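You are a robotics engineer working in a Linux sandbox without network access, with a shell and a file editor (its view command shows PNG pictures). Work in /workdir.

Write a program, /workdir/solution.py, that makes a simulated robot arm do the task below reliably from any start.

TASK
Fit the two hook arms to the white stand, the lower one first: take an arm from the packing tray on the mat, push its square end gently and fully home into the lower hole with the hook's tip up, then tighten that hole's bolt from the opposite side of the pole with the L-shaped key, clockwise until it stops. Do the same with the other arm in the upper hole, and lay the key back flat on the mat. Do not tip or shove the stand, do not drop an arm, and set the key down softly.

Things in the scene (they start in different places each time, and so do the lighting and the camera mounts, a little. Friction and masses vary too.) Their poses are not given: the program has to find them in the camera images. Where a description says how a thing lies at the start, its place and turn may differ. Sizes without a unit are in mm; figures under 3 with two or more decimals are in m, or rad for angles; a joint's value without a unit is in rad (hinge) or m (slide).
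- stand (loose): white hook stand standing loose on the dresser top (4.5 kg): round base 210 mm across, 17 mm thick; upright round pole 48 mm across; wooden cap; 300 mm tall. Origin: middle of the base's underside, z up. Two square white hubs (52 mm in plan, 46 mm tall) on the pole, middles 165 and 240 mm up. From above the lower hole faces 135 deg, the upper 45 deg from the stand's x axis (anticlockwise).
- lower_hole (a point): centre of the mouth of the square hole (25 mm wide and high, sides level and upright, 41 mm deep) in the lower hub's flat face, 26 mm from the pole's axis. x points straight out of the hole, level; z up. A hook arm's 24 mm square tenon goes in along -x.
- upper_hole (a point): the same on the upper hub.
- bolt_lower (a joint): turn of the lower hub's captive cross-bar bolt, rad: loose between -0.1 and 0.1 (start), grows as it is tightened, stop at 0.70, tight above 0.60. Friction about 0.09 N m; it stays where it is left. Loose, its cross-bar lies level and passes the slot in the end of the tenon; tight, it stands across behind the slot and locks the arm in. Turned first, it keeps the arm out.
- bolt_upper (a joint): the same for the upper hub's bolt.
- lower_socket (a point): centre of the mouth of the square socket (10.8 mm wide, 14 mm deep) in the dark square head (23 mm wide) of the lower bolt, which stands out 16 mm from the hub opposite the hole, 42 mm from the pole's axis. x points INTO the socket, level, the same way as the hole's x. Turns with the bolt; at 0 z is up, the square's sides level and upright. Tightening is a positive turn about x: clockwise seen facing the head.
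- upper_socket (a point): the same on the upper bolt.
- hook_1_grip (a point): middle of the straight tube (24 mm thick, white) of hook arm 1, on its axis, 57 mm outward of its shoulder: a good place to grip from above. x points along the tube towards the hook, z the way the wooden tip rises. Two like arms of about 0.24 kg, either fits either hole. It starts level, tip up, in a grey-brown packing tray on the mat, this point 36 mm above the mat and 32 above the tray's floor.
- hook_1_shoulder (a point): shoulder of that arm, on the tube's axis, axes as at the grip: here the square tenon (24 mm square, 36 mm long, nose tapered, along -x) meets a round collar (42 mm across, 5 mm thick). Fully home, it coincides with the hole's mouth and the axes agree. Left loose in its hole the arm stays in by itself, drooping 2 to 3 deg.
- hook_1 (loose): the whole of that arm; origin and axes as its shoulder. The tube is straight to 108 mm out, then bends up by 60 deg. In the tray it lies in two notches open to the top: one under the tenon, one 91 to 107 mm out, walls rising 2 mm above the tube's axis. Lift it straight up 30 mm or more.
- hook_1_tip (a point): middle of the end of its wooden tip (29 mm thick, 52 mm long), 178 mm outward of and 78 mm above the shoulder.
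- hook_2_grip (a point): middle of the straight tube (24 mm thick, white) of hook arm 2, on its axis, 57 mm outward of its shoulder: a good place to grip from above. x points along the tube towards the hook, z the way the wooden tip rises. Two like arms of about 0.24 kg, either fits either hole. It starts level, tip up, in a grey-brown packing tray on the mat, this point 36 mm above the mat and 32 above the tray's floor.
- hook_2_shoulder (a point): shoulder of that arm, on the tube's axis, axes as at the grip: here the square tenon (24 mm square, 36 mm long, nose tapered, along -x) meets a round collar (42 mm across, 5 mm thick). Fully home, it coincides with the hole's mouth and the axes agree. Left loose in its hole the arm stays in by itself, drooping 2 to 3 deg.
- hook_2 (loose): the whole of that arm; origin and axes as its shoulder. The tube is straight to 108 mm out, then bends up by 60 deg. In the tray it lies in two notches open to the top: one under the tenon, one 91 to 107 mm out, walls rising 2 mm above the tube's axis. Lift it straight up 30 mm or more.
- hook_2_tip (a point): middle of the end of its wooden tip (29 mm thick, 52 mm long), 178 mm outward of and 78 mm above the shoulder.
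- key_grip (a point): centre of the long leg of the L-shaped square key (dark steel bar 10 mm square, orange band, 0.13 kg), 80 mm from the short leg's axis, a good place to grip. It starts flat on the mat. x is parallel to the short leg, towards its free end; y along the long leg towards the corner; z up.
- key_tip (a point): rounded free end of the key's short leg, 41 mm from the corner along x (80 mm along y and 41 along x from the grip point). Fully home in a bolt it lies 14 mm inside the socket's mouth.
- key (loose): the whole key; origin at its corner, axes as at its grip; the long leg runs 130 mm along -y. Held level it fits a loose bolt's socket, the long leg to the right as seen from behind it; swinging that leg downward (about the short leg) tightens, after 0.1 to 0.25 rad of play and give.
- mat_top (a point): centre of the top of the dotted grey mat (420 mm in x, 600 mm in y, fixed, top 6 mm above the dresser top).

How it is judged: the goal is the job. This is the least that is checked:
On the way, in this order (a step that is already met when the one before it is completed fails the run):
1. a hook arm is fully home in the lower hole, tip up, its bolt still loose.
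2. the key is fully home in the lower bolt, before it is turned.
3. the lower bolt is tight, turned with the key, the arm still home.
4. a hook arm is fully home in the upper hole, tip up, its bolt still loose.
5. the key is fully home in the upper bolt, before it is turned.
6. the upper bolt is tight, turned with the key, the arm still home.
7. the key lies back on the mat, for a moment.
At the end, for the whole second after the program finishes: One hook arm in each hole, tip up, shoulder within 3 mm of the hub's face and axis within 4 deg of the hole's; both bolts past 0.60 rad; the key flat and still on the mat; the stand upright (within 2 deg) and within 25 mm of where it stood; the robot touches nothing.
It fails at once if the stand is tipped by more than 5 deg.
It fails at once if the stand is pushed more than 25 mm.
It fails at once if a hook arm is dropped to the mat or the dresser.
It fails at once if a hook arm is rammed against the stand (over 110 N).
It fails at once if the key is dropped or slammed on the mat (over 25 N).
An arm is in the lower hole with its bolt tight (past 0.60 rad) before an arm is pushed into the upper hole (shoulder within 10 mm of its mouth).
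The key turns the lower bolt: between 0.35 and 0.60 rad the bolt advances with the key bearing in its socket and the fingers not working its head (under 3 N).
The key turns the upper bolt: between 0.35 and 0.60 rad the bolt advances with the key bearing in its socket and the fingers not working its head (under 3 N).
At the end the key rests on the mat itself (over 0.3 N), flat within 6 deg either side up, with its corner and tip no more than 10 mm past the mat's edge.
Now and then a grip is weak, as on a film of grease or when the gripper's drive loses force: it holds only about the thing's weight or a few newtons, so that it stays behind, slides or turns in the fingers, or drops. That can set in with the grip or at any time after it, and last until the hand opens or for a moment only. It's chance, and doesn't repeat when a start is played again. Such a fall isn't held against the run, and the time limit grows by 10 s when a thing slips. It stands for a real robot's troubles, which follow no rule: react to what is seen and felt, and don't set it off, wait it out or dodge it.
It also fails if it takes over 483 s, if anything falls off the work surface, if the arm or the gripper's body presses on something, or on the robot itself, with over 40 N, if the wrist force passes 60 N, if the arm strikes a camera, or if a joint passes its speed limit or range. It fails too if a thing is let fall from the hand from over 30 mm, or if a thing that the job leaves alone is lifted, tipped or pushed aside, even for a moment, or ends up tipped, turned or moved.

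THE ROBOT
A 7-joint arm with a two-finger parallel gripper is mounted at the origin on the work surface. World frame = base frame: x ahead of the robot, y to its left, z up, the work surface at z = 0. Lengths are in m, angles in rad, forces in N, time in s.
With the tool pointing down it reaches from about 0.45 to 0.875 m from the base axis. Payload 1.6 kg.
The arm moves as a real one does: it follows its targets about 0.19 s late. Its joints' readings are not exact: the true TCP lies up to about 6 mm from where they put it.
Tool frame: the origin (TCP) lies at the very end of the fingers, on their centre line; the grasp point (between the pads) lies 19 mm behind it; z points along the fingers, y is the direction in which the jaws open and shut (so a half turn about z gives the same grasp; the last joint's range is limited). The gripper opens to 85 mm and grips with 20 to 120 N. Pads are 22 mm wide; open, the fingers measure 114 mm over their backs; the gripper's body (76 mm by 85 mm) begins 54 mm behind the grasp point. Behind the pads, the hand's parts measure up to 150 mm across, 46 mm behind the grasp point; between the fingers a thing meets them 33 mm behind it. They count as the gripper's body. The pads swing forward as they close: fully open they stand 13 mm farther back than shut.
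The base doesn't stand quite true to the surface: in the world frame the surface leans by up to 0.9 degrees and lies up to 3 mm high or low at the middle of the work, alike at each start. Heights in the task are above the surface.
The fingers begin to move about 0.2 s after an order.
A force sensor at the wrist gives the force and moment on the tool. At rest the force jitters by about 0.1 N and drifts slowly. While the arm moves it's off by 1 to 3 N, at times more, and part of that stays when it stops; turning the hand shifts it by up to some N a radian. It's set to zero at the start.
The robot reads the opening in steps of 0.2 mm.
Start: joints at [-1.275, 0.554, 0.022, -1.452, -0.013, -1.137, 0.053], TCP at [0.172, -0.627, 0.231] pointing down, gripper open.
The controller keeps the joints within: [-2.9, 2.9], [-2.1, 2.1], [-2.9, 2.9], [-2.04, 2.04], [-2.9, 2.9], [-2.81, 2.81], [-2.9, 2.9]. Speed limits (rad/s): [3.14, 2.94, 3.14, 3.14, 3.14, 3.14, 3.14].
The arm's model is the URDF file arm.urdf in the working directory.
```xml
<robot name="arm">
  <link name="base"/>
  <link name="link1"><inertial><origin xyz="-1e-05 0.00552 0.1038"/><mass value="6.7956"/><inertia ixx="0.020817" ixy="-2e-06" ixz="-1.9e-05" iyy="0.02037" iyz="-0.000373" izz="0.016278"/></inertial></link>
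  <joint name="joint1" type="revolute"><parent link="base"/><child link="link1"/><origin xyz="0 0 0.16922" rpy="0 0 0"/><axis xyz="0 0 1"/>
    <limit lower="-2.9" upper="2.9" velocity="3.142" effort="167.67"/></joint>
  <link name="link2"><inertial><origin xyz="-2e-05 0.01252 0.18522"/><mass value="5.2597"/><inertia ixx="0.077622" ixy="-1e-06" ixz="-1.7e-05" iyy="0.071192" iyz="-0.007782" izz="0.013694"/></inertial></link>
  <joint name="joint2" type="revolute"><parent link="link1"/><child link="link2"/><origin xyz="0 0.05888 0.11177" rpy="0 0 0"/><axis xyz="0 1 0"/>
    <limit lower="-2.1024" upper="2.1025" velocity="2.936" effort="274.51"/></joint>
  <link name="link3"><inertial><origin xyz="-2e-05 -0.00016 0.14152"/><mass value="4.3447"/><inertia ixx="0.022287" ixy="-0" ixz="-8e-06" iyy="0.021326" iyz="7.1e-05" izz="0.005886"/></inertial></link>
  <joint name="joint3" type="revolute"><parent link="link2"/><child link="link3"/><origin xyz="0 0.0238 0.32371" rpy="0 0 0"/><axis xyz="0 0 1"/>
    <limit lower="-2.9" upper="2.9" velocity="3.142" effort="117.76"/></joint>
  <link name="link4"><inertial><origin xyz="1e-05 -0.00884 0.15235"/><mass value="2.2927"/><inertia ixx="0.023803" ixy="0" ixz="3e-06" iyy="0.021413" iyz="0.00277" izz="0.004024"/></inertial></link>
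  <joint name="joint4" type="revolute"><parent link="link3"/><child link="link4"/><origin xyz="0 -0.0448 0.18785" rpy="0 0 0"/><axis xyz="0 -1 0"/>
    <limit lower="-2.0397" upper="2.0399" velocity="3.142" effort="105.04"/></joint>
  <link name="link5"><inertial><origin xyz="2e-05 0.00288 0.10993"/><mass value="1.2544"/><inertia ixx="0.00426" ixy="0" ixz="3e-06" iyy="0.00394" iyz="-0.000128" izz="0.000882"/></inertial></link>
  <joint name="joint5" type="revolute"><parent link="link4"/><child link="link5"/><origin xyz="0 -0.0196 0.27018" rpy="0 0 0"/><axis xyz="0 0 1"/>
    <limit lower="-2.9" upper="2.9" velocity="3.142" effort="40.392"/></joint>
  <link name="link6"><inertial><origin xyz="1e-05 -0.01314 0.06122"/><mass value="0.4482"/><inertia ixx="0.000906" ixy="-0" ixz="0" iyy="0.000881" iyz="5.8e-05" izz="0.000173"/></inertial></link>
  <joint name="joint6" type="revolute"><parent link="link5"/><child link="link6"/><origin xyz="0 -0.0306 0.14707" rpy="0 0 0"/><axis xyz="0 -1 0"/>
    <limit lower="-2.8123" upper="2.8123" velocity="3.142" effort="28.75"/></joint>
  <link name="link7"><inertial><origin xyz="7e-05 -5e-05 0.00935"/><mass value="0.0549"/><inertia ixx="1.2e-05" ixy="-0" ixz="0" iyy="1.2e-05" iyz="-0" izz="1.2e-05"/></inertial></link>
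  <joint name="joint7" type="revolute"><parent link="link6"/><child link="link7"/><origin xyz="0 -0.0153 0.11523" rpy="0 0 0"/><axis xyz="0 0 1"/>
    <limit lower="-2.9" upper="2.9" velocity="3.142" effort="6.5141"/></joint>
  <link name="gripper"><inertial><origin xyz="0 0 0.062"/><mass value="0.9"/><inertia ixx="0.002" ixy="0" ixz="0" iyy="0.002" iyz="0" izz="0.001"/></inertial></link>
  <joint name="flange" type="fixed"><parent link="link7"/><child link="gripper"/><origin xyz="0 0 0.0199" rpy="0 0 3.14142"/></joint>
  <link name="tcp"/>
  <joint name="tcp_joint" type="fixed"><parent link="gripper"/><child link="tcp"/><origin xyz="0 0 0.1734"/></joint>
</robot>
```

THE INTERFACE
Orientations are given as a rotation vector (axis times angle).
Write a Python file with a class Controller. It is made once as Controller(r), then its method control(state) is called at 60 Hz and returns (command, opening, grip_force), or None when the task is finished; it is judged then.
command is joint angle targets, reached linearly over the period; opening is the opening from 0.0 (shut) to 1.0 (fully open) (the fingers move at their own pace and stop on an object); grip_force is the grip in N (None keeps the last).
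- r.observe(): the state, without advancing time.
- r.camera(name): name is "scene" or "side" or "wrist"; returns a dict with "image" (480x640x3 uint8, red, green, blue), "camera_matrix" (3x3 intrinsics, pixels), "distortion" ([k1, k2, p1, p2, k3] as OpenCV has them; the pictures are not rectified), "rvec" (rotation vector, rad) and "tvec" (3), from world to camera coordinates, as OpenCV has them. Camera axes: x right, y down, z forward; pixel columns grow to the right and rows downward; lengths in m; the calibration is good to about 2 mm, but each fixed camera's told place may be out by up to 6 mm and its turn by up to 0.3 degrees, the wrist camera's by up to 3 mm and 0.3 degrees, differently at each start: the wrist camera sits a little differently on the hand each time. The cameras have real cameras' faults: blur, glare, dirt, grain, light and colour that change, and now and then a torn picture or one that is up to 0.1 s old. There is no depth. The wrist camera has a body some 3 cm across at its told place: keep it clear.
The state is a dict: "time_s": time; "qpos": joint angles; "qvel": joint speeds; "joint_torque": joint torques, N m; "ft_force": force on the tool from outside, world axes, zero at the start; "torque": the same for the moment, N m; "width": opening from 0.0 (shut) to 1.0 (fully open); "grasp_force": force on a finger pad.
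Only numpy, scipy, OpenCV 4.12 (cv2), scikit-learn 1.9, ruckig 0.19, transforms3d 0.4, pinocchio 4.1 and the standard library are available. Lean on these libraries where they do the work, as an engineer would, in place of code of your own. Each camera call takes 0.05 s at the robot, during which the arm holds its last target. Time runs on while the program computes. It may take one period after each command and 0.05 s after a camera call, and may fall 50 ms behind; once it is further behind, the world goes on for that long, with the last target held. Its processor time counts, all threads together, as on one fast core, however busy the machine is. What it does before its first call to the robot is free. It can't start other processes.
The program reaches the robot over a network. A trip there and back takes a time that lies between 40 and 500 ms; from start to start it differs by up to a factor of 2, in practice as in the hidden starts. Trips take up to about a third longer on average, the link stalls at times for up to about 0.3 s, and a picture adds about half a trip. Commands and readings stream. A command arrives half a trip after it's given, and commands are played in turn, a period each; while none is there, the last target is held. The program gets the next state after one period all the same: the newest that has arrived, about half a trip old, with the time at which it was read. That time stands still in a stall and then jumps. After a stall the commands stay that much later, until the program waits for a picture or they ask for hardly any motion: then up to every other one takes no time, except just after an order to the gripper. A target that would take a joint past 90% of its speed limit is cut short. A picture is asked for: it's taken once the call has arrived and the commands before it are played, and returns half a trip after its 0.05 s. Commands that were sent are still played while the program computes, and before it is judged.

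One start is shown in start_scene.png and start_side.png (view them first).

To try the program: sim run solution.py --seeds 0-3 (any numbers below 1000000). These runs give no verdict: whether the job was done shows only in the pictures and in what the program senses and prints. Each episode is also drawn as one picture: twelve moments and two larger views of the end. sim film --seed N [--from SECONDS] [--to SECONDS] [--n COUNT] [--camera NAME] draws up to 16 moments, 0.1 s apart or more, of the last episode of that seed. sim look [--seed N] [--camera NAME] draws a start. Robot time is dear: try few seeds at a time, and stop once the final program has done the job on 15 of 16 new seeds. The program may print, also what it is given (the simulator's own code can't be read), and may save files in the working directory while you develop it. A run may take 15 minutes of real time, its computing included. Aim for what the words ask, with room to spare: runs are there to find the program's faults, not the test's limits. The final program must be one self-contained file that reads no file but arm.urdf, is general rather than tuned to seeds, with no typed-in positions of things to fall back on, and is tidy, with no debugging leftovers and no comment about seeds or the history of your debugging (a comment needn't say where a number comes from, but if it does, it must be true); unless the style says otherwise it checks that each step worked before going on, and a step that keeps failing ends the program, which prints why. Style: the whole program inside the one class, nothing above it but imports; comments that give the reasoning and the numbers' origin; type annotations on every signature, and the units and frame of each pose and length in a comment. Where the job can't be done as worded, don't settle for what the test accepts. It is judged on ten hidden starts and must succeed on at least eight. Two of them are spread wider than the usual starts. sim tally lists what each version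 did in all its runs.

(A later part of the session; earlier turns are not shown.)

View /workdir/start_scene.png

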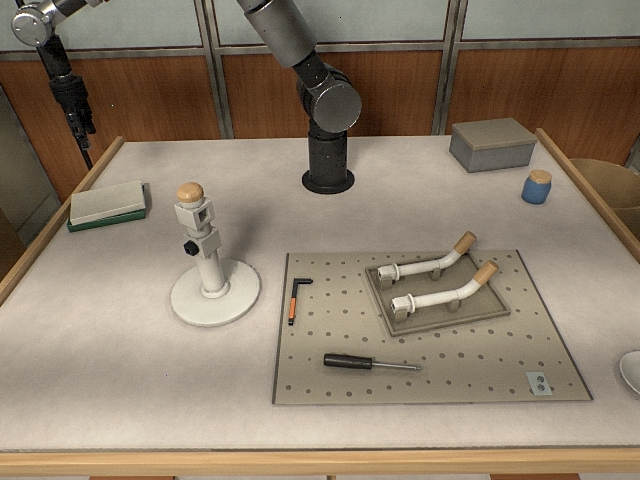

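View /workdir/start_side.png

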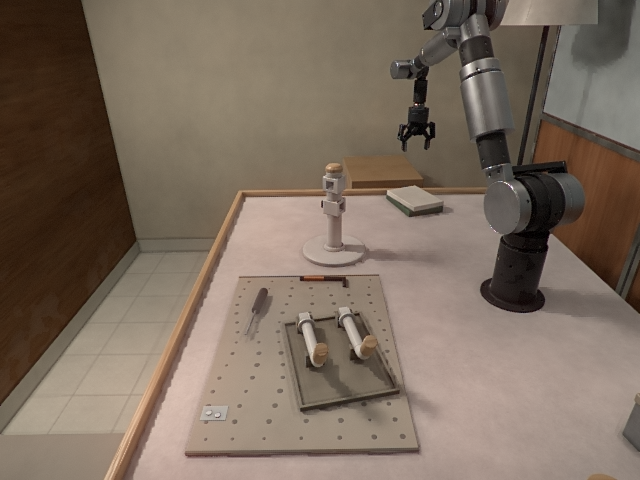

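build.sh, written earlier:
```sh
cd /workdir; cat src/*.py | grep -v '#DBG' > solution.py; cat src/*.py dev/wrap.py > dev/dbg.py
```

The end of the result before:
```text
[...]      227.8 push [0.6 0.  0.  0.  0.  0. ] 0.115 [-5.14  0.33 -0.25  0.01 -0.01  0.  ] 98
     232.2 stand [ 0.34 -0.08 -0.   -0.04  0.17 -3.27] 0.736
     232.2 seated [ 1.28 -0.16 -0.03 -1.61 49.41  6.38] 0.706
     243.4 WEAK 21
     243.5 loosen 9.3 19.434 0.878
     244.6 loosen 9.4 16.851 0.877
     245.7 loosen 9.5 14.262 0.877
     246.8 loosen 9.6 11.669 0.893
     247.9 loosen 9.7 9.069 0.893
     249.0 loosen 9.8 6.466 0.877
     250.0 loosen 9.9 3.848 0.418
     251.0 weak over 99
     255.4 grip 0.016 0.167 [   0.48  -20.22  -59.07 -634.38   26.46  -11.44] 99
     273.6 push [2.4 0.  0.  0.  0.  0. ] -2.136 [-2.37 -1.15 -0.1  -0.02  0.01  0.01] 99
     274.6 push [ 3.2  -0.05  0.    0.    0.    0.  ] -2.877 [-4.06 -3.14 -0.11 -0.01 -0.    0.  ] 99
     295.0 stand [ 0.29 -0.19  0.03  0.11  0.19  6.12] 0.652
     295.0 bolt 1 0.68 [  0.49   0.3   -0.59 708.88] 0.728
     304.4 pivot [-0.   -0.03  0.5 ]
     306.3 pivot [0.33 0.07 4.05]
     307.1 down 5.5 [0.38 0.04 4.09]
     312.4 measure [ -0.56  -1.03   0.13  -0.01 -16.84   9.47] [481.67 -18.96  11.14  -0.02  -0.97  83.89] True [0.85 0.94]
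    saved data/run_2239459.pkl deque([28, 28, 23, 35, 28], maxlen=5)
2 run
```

```bash
cd /workdir && export OMP_NUM_THREADS=1; PYTHONPATH=dev python3 - <<'E'
from ed import F
f=F('src/05_job.py')
f.rep("-1.7, -2.4, -3.2)  # mm short of home","-1.7, -2.4, -3.2, -4, -5)  # mm short of home")
f.rep("        seated = -0.003 < short < 0.001\n","        seated = -0.0045 < short < 0.001  # the grip gives, so a seated key reads past home\n")
f.rep('''            twist = 0.005 if thing is self.key else 0.03  # rad; flat sides stay flat on the pads
            pose = self.fit(views, thing, guess, [0.002, 0.002, 0.002, 0.03, twist, twist])
''','''            # The key's flat sides stay flat on the pads, which leaves it little freedom (m, rad).
            shift, twist = (3e-4, 0.003) if thing is self.key else (0.002, 0.03)
            pose = self.fit(views, thing, guess, [shift, 0.002, 0.002, 0.03, twist, twist])
''')
f=F('src/00_head.py')
f.cut("        # A thing's pose and its place","        def thing(",'''        # In the world frame (m) are a thing's pose, its place (where it first lay) and its rest
        # (where it was last picked up). In its own frame (m) are: mark, its coloured part; middle,
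        # where cameras aim; centre, of its weight (N); bar, the part gripped, x along it, and that
        # part's thickness; plug, the part that goes in, x leading. It first lies with its origin
        # height (m) above the table. play is how far (m, rad) a fit may move it while it lies so;
        # moved says that it must be found anew.
''')
f.rep('''        self.halfway: tuple''','''        # To time the lag: when a move was ordered past its middle, the joints there, its direction.
        self.halfway: tuple''')
f.rep("# the targets last sent","# rad, the targets last sent")
f.rep('''        self.tare = np.zeros(6)  # wrench() when last nothing was touched
        self.slipped = False  # whether it has moved in the fingers
''','''        self.slipped = False  # whether it has moved in the fingers
        self.tare = np.zeros(6)  # wrench() when last nothing was touched
''')
E
sh build.sh; awk 'length>100' solution.py; grep -n "say\b\|seed\|DBG\|show(" solution.py; python3 - <<'E'
import ast,re
src=open('/workdir/solution.py').read(); t=ast.parse(src)
for n in ast.walk(t):
    if isinstance(n,ast.FunctionDef):
        a=n.args.args+([n.args.vararg] if n.args.vararg else [])+([n.args.kwarg] if n.args.kwarg else [])
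        if n.returns is None or any(x.annotation is None and x.arg!='self' for x in a): print('annot',n.name)
        if len(re.findall(r'\b'+n.name+r'\b',src))<2: print('unused',n.name)
        if not ast.get_docstring(n): print('nodoc',n.name)
attrs={n.attr for n in ast.walk(t) if isinstance(n,ast.Attribute) and isinstance(n.value,ast.Name) and n.value.id=='self'}
import sys; sys.path.insert(0,'/workdir'); import solution
c=solution.Controller(None); print('missing',[a for a in attrs if not hasattr(c,a)])
print([type(n).__name__ for n in t.body])
E
python3 dev/mock.py 200 240 | grep -c Both
```

```text
1274:            seed = np.array([bearing - 0.6 * swing, 0.6, swing, -1.4, 0, 0, 0])
1275:            turn = self.tool_pose(seed)[:3, :3].T @ tools[0][:3, :3]
1276:            seed[4:] = (np.arctan2(-turn[1, 2], -turn[0, 2]), -np.arccos(turn[2, 2].clip(-1, 1)),
1278:            path = [seed]
unused __init__
nodoc __init__
unused control
nodoc thing
nodoc clear
missing []
['ImportFrom', 'ImportFrom', 'ImportFrom', 'ImportFrom', 'ImportFrom', 'Import', 'Import', 'Import', 'Import', 'ImportFrom', 'ImportFrom', 'ImportFrom', 'ClassDef']
40
```

```bash
cd /workdir && sed -i 's/\bseed\b/guess/g' src/30_motion.py && sh build.sh && awk 'length>100' solution.py; sed -n 1274,1279p solution.py; sed -i 's/^                        np.arctan2(-turn\[2, 1\]/                         np.arctan2(-turn[2, 1]/' src/30_motion.py; sh build.sh; md5sum solution.py; sim run solution.py --seeds 100-103 2>&1 | tee v100.txt
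```

```text
            guess = np.array([bearing - 0.6 * swing, 0.6, swing, -1.4, 0, 0, 0])
            turn = self.tool_pose(guess)[:3, :3].T @ tools[0][:3, :3]
            guess[4:] = (np.arctan2(-turn[1, 2], -turn[0, 2]), -np.arccos(turn[2, 2].clip(-1, 1)),
                        np.arctan2(-turn[2, 1], turn[2, 0]))
            path = [guess]
            for tool in tools:
9cff1a2337b7ee83d16c76c475168f08  solution.py
seed 100: ran (263.75 s, 17.21 s of it while the program computed)
  peaks (forces smoothed over 0.04 s; joint_speed as a share of its limit): {'wrist_N': 12.75, 'joint_speed': 0.47}
  printed:
    42 s, fit_arm: hook arm 1 slipped out of the fingers; trying again.
    158 s, fit_arm: hook arm 2 slipped out of the fingers; trying again.
    Both arms are fitted and bolted, and the key is back on the mat.
seed 101: ran (243.41 s, 16.36 s of it while the program computed)
  peaks (forces smoothed over 0.04 s; joint_speed as a share of its limit): {'wrist_N': 10.94, 'joint_speed': 0.48}
  printed:
    168 s, tighten: the key slipped out of the fingers; trying again.
    Both arms are fitted and bolted, and the key is back on the mat.
seed 102: ran (262.3 s, 17.48 s of it while the program computed)
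  peaks (forces smoothed over 0.04 s; joint_speed as a share of its limit): {'wrist_N': 10.83, 'joint_speed': 0.46}
  printed:
    75 s, tighten: the key slipped out of the fingers; trying again.
    Both arms are fitted and bolted, and the key is back on the mat.
seed 103: ran (275.14 s, 16.03 s of it while the program computed)
  peaks (forces smoothed over 0.04 s; joint_speed as a share of its limit): {'wrist_N': 9.92, 'joint_speed': 0.46}
  printed:
    Both arms are fitted and bolted, and the key is back on the mat.
seed 100 drawn, picture: /workdir/pics/film_35_100.png
seed 101 drawn, picture: /workdir/pics/film_35_101.png
seed 102 drawn, picture: /workdir/pics/film_35_102.png
seed 103 drawn, picture: /workdir/pics/film_35_103.png
4 run
```

View /workdir/pics/film_35_100.png

```bash
cd /workdir && python3 -c "
import cv2; print(cv2.imread('pics/film_35_100.png').shape)"
```

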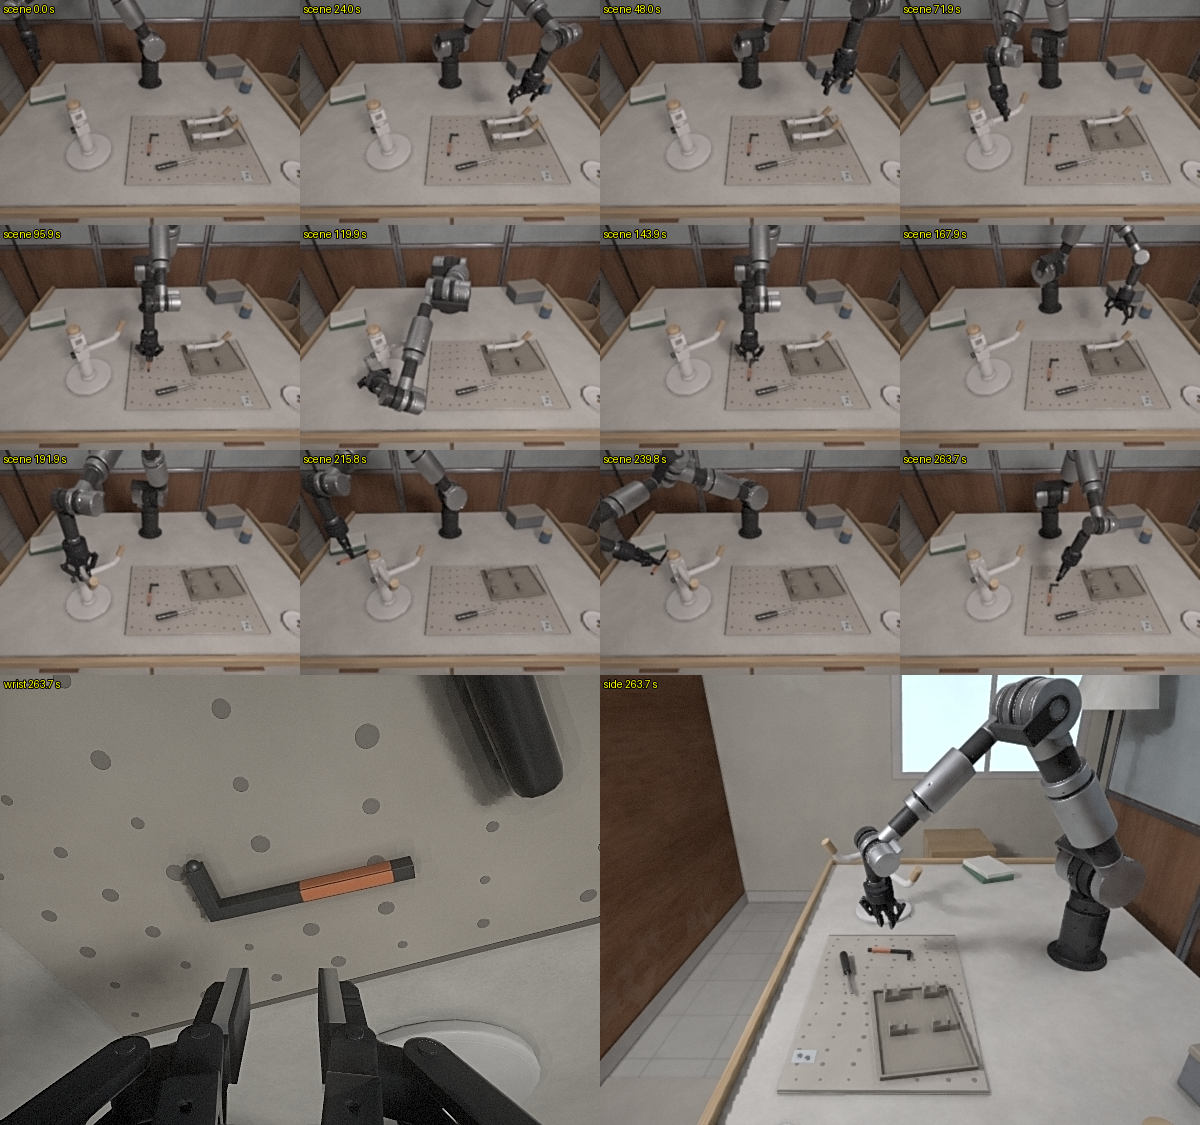

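```text
(1125, 1200, 3)
```

```bash
cd /workdir && sim run solution.py --seeds 104-107 2>&1 | tee v104.txt
```

```text
seed 104: ran (282.22 s, 16.55 s of it while the program computed)
  peaks (forces smoothed over 0.04 s; joint_speed as a share of its limit): {'wrist_N': 10.44, 'joint_speed': 0.46}
  printed:
    83 s, tighten: the grip on the key has gone weak; trying again.
    Both arms are fitted and bolted, and the key is back on the mat.
seed 105: ran (227.87 s, 14.32 s of it while the program computed)
  peaks (forces smoothed over 0.04 s; joint_speed as a share of its limit): {'wrist_N': 10.11, 'joint_speed': 0.46}
  printed:
    Both arms are fitted and bolted, and the key is back on the mat.
seed 106: ran (263.81 s, 16.36 s of it while the program computed)
  peaks (forces smoothed over 0.04 s; joint_speed as a share of its limit): {'wrist_N': 9.82, 'joint_speed': 0.46}
  printed:
    141 s, fit_arm: hook arm 2 slipped out of the fingers; trying again.
    Both arms are fitted and bolted, and the key is back on the mat.
seed 107: ran (215.07 s, 14.26 s of it while the program computed)
  peaks (forces smoothed over 0.04 s; joint_speed as a share of its limit): {'wrist_N': 11.01, 'joint_speed': 0.47}
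  printed:
    Both arms are fitted and bolted, and the key is back on the mat.
seed 104 drawn, picture: /workdir/pics/film_39_104.png
seed 105 drawn, picture: /workdir/pics/film_39_105.png
seed 106 drawn, picture: /workdir/pics/film_39_106.png
seed 107 drawn, picture: /workdir/pics/film_39_107.png
4 run
```

```bash
cd /workdir && cat > dev/ends.py <<'E'
import cv2,sys,glob,numpy as np
rows=[]
for n in sys.argv[1:]:
    im=cv2.imread(sorted(glob.glob(f'pics/film_*_{n}.png'))[-1]); R=lambda a:cv2.resize(a,(440,330),interpolation=cv2.INTER_CUBIC)
    r=np.hstack([R(im[:225,:300]),R(im[450:675,900:]),R(im[675:,:600]),R(im[675:,600:])]); cv2.putText(r,n,(5,320),0,.9,(0,0,255),2); rows.append(r)
cv2.imwrite('m.png',np.vstack(rows))
E
python3 dev/ends.py 101 102 103 104; cp m.png m1.png; python3 dev/ends.py 105 106 107
```

View /workdir/m1.png

View /workdir/m.png

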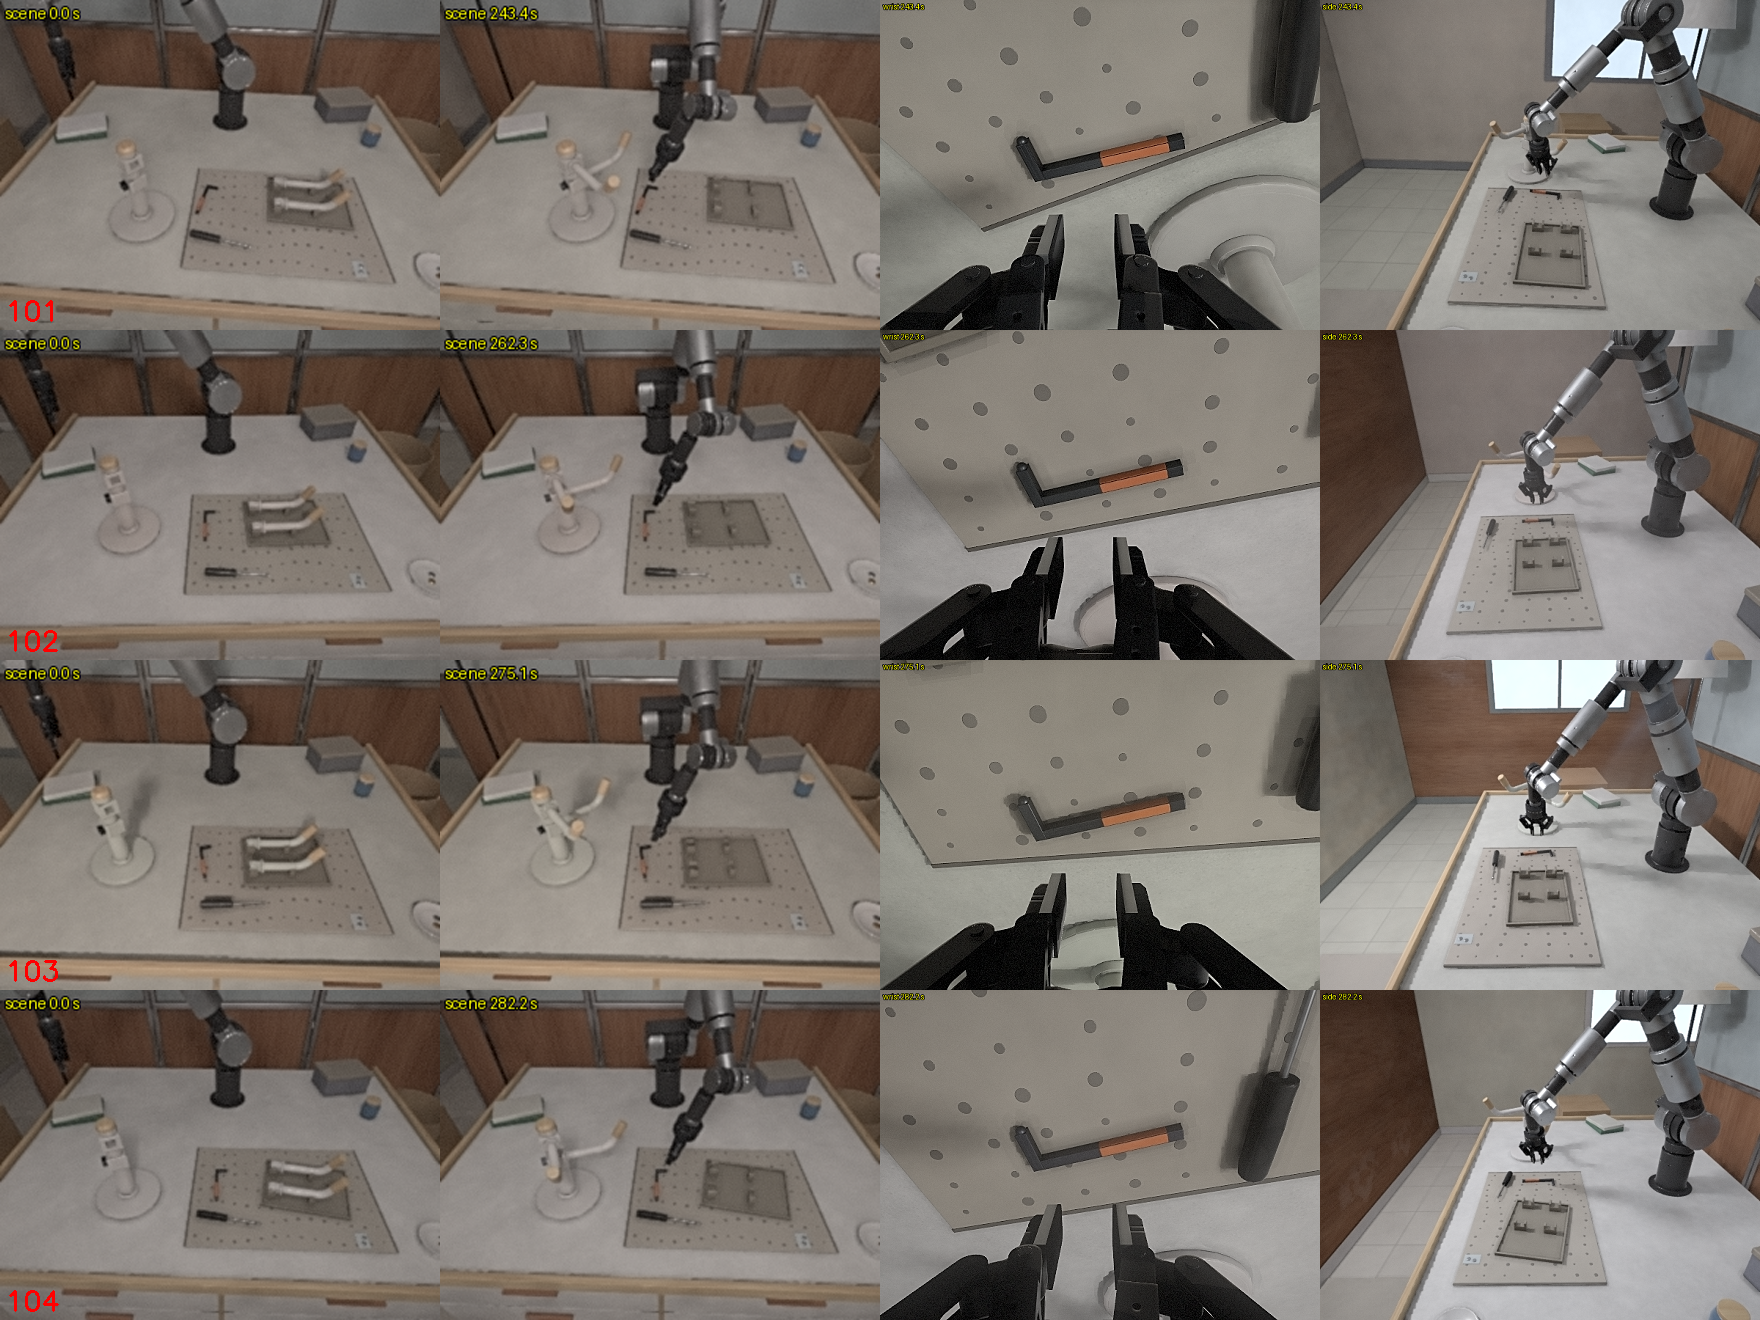

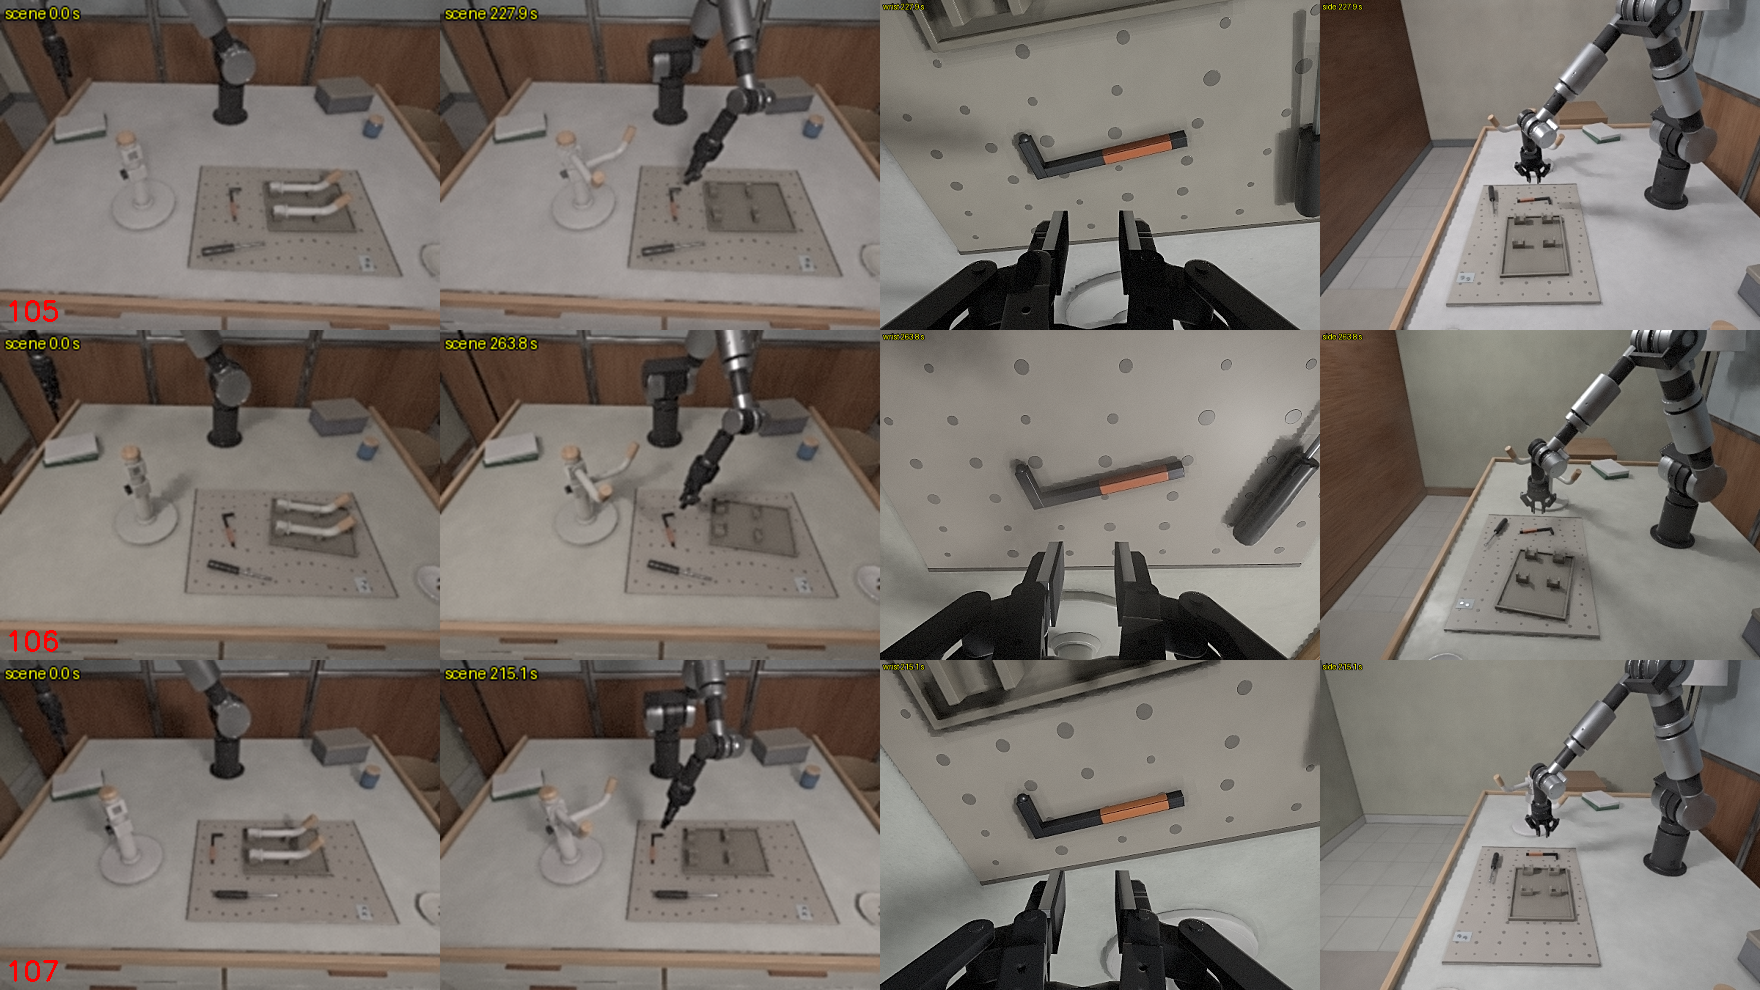

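```bash
cd /workdir && sim run solution.py --seeds 108-111 2>&1 | tee v108.txt; if [ $(grep -c "Both arms" v108.txt) = 4 ]; then sim run solution.py --seeds 112-115 2>&1 | tee v112.txt; fi
```

```text
seed 108: ran (241.56 s, 14.28 s of it while the program computed)
  peaks (forces smoothed over 0.04 s; joint_speed as a share of its limit): {'wrist_N': 11.85, 'joint_speed': 0.48}
  printed:
    Both arms are fitted and bolted, and the key is back on the mat.
seed 109: ran (232.37 s, 14.62 s of it while the program computed)
  peaks (forces smoothed over 0.04 s; joint_speed as a share of its limit): {'wrist_N': 9.4, 'joint_speed': 0.46}
  printed:
    Both arms are fitted and bolted, and the key is back on the mat.
seed 110: ran (277.35 s, 18.51 s of it while the program computed)
  peaks (forces smoothed over 0.04 s; joint_speed as a share of its limit): {'wrist_N': 10.06, 'joint_speed': 0.47}
  printed:
    86 s, tighten: the key slipped out of the fingers; trying again.
    Both arms are fitted and bolted, and the key is back on the mat.
seed 111: ran (222.95 s, 14.32 s of it while the program computed)
  peaks (forces smoothed over 0.04 s; joint_speed as a share of its limit): {'wrist_N': 11.03, 'joint_speed': 0.46}
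  printed:
    Both arms are fitted and bolted, and the key is back on the mat.
seed 108 drawn, picture: /workdir/pics/film_43_108.png
seed 109 drawn, picture: /workdir/pics/film_43_109.png
seed 110 drawn, picture: /workdir/pics/film_43_110.png
seed 111 drawn, picture: /workdir/pics/film_43_111.png
4 run
seed 112: ran (255.4 s, 14.08 s of it while the program computed)
  peaks (forces smoothed over 0.04 s; joint_speed as a share of its limit): {'wrist_N': 10.42, 'joint_speed': 0.46}
  printed:
    Both arms are fitted and bolted, and the key is back on the mat.
seed 113: ran (250.22 s, 14.71 s of it while the program computed)
  peaks (forces smoothed over 0.04 s; joint_speed as a share of its limit): {'wrist_N': 10.74, 'joint_speed': 0.46}
  printed:
    Both arms are fitted and bolted, and the key is back on the mat.
seed 114: ran (231.5 s, 14.62 s of it while the program computed)
  peaks (forces smoothed over 0.04 s; joint_speed as a share of its limit): {'wrist_N': 9.9, 'joint_speed': 0.47}
  printed:
    Both arms are fitted and bolted, and the key is back on the mat.
seed 115: ran (231.78 s, 14.73 s of it while the program computed)
  peaks (forces smoothed over 0.04 s; joint_speed as a share of its limit): {'wrist_N': 10.57, 'joint_speed': 0.46}
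  printed:
    Both arms are fitted and bolted, and the key is back on the mat.
seed 112 drawn, picture: /workdir/pics/film_47_112.png
seed 113 drawn, picture: /workdir/pics/film_47_113.png
seed 114 drawn, picture: /workdir/pics/film_47_114.png
seed 115 drawn, picture: /workdir/pics/film_47_115.png
4 run
```

```bash
cd /workdir && python3 dev/ends.py 108 109 110 111; cp m.png m1.png; python3 dev/ends.py 112 113 114 115; md5sum solution.py; sim tally | tail -30; sim film --seed 110 --from 74 --to 88 --n 12 --camera scene | tee f.txt; cp $(awk '{print $2}' f.txt) m2.png
```

View /workdir/m1.png

View /workdir/m.png

View /workdir/m2.png

```text
9cff1a2337b7ee83d16c76c475168f08  solution.py
versions 1-4: 4 runs
version 5, dev/p2r.py: 1 runs, on seeds 2; peak wrist force 2 N, highest fall 0 mm, largest shift of a thing to be left alone 0 mm
version 6, dev/p3r.py: 1 runs, on seeds 2; peak wrist force 2 N, highest fall 0 mm, largest shift of a thing to be left alone 0 mm
version 7, dev/dbg.py: 1 runs, on seeds 1; peak wrist force 6 N, highest fall 0 mm, largest shift of a thing to be left alone 0 mm
version 8, dev/dbg.py: 1 runs, on seeds 1; peak wrist force 11 N, highest fall 0 mm, largest shift of a thing to be left alone 6 mm
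version 9, dev/dbg.py: 4 runs, on seeds 3-6; peak wrist force 17 N, highest fall 0 mm, largest shift of a thing to be left alone 0 mm
version 10, dev/dbgdrop.py: 3 runs, on seeds 7-9; peak wrist force 12 N, highest fall 268 mm, largest shift of a thing to be left alone 0 mm
version 11, dev/dbg.py: 8 runs, on seeds 10-17; peak wrist force 12 N, highest fall 0 mm, largest shift of a thing to be left alone 0 mm
version 12, dev/dbgdrop.py: 2 runs, on seeds 18-19; peak wrist force 10 N, highest fall 0 mm, largest shift of a thing to be left alone 0 mm
version 13, dev/dbgdrop.py: 2 runs, on seeds 18-19; peak wrist force 11 N, highest fall 21 mm, largest shift of a thing to be left alone 0 mm
version 14, dev/dbgdrop.py: 2 runs, on seeds 20-21; peak wrist force 7 N, highest fall 0 mm, largest shift of a thing to be left alone 0 mm
version 15, dev/dbgdrop.py: 2 runs, on seeds 20-21; peak wrist force 13 N, highest fall 35 mm, largest shift of a thing to be left alone 0 mm
version 16, solution.py as it stands: 16 runs, on seeds 100-115; peak wrist force 13 N, highest fall 17 mm, largest shift of a thing to be left alone 0 mm
picture: /workdir/pics/part_5_110.png
```

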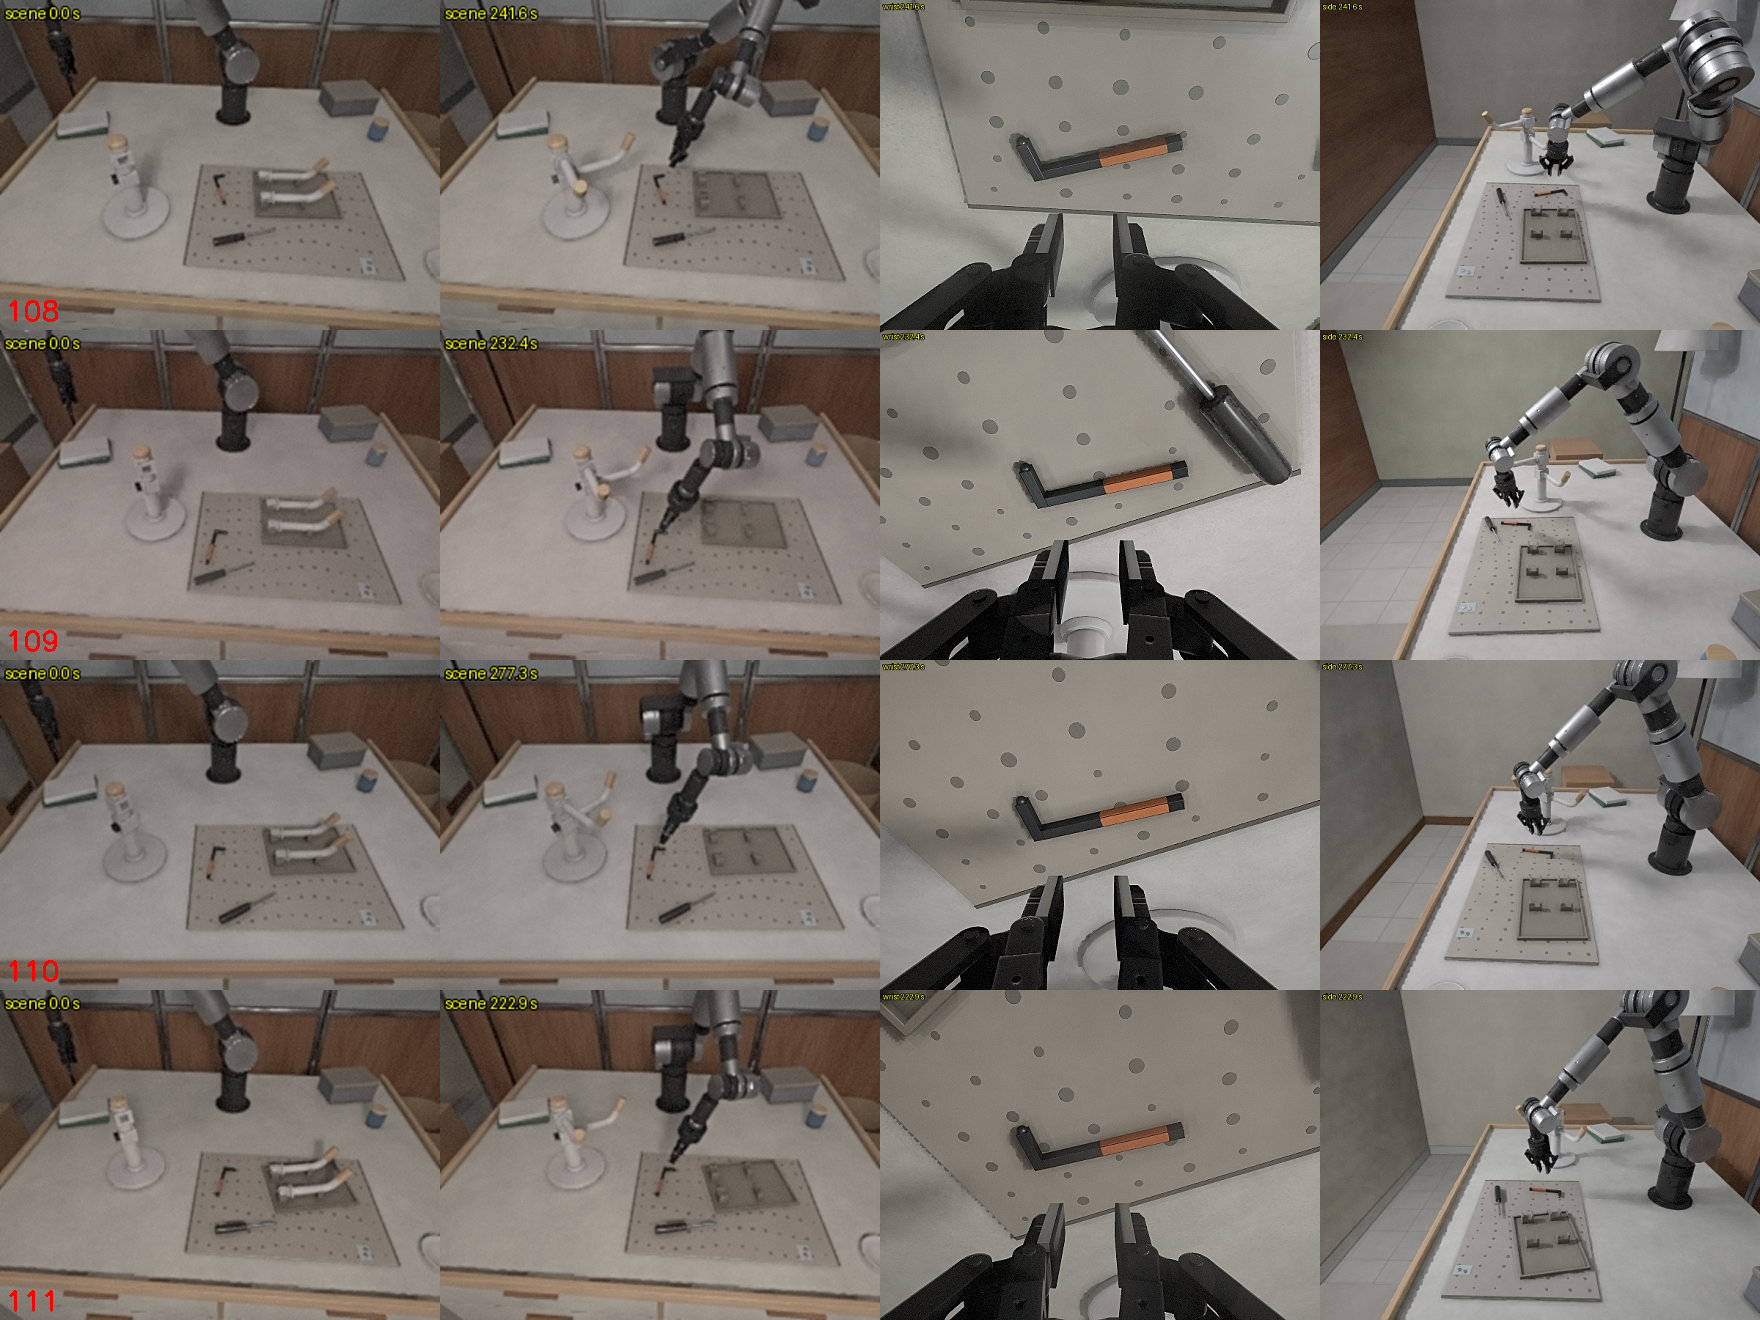

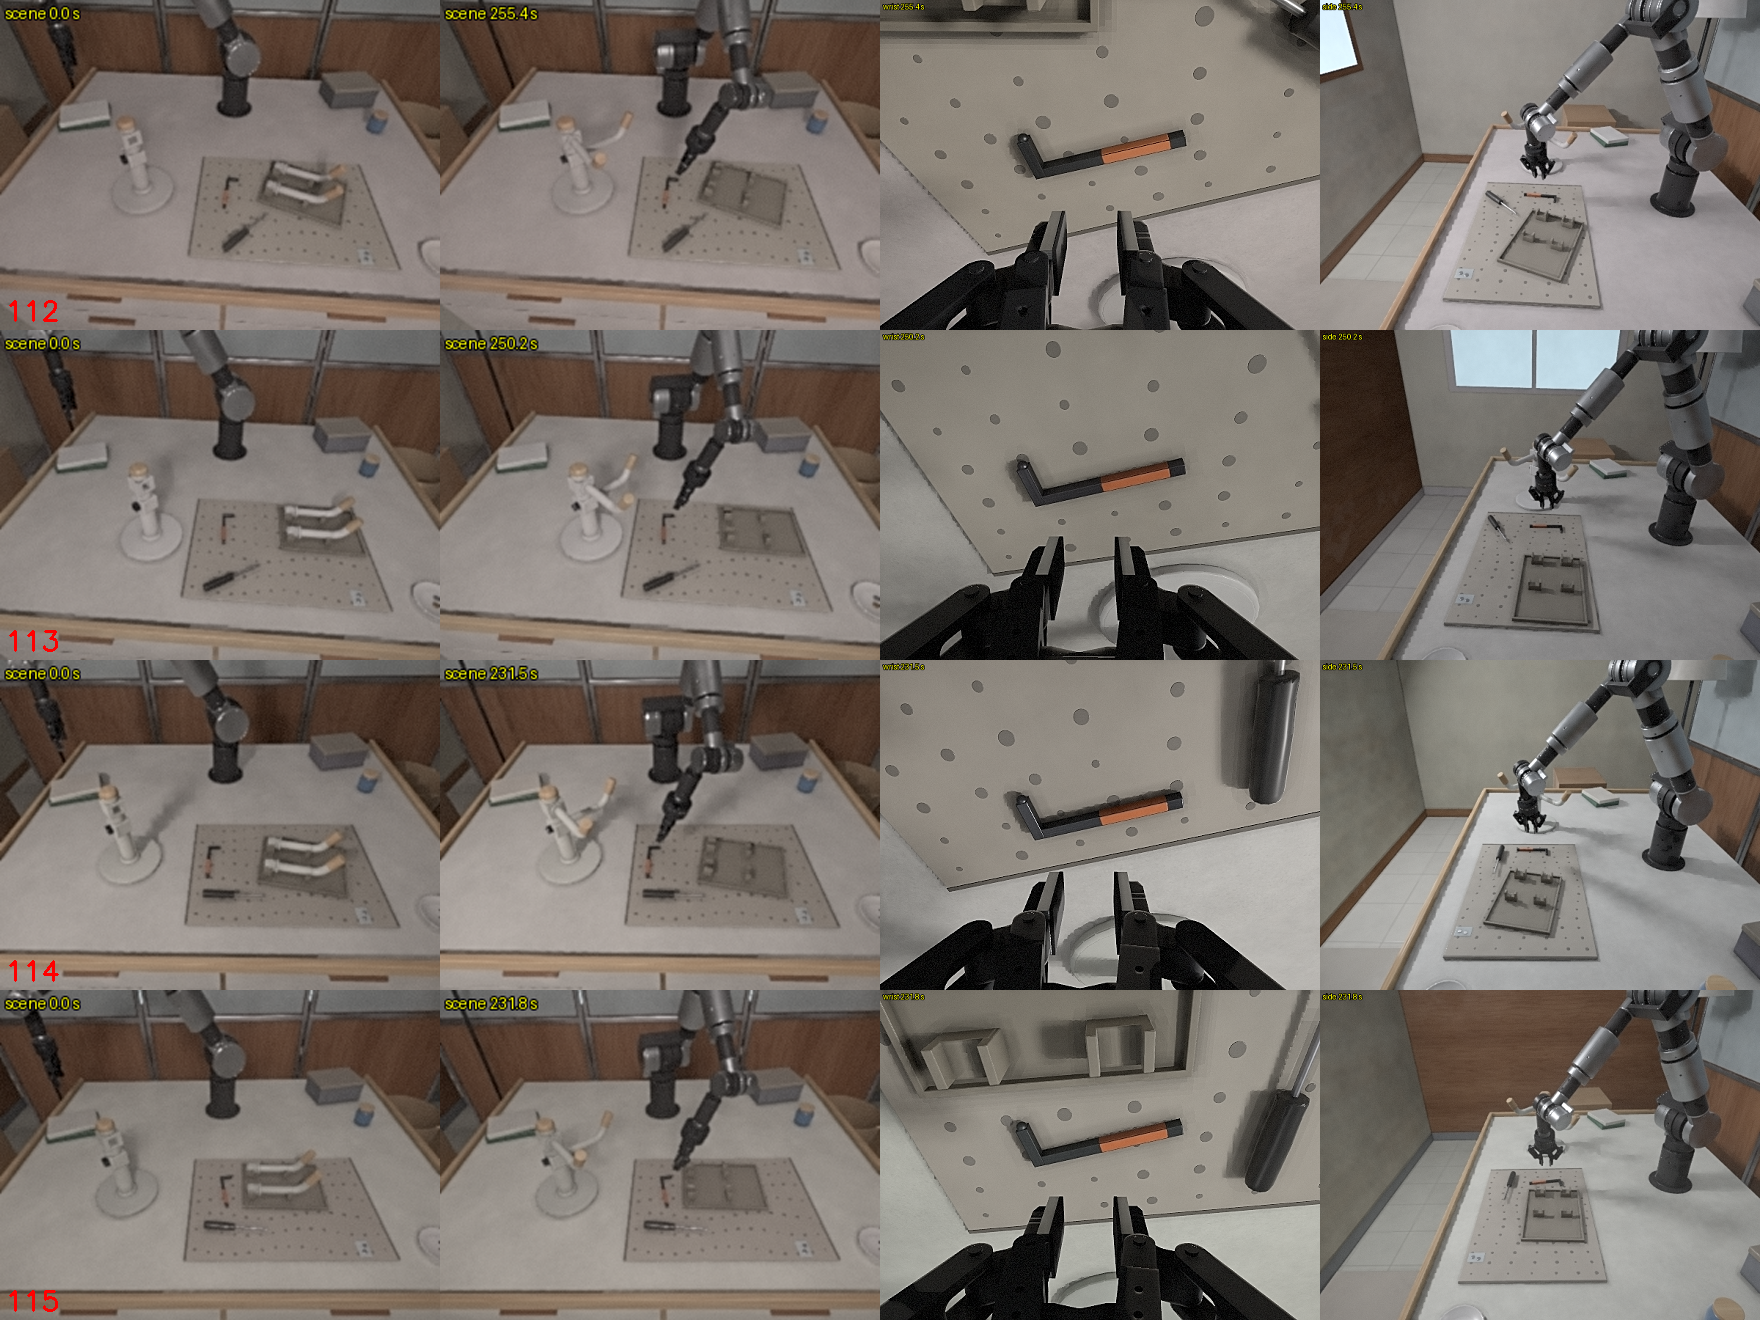

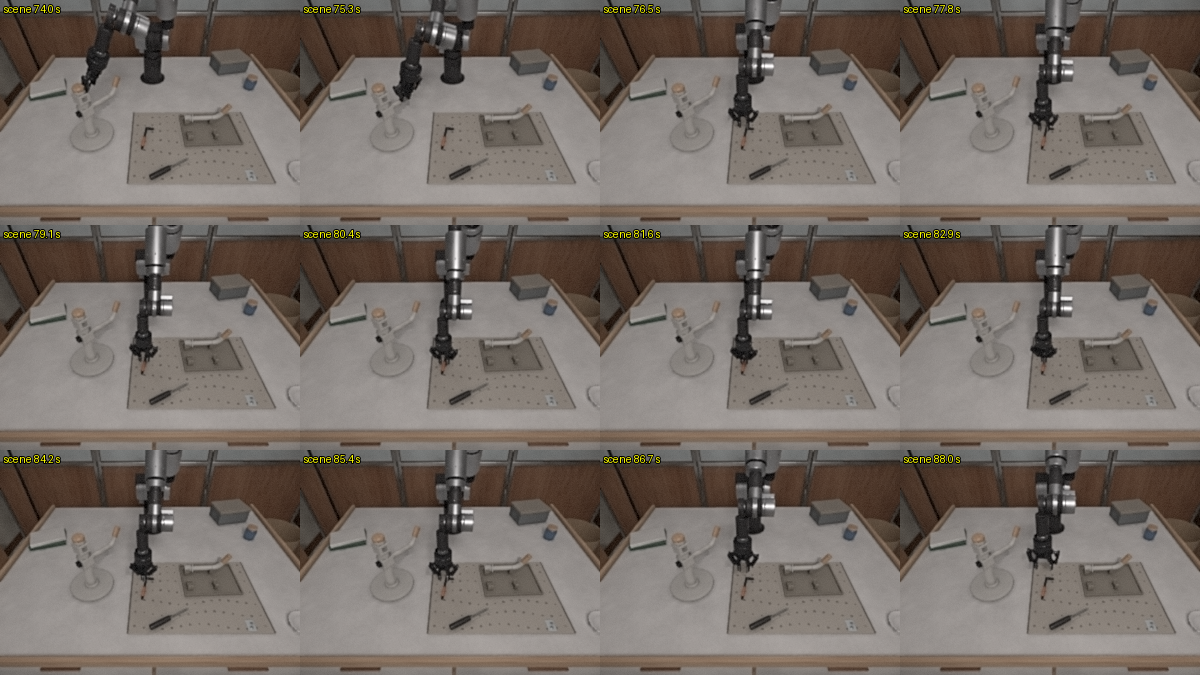

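```bash
cd /workdir && grep -n "seed\|trying again\|Both" r20.txt; wc -l solution.py
```

```text
1:seed 20: ran (423.27 s, 23.68 s of it while the program computed)
28:    95 s, tighten: the key slipped out of the fingers; trying again.
39:    160 s, tighten: the grip on the key is not sound; trying again.
94:    328 s, tighten: the key would not seat in the bolt; trying again.
120:    Both arms are fitted and bolted, and the key is back on the mat.
122:seed 21: ran (314.83 s, 20.07 s of it while the program computed)
211:    Both arms are fitted and bolted, and the key is back on the mat.
213:seed 20 drawn, picture: /workdir/pics/film_31_20.png
214:seed 21 drawn, picture: /workdir/pics/film_31_21.png
1491 solution.py
```

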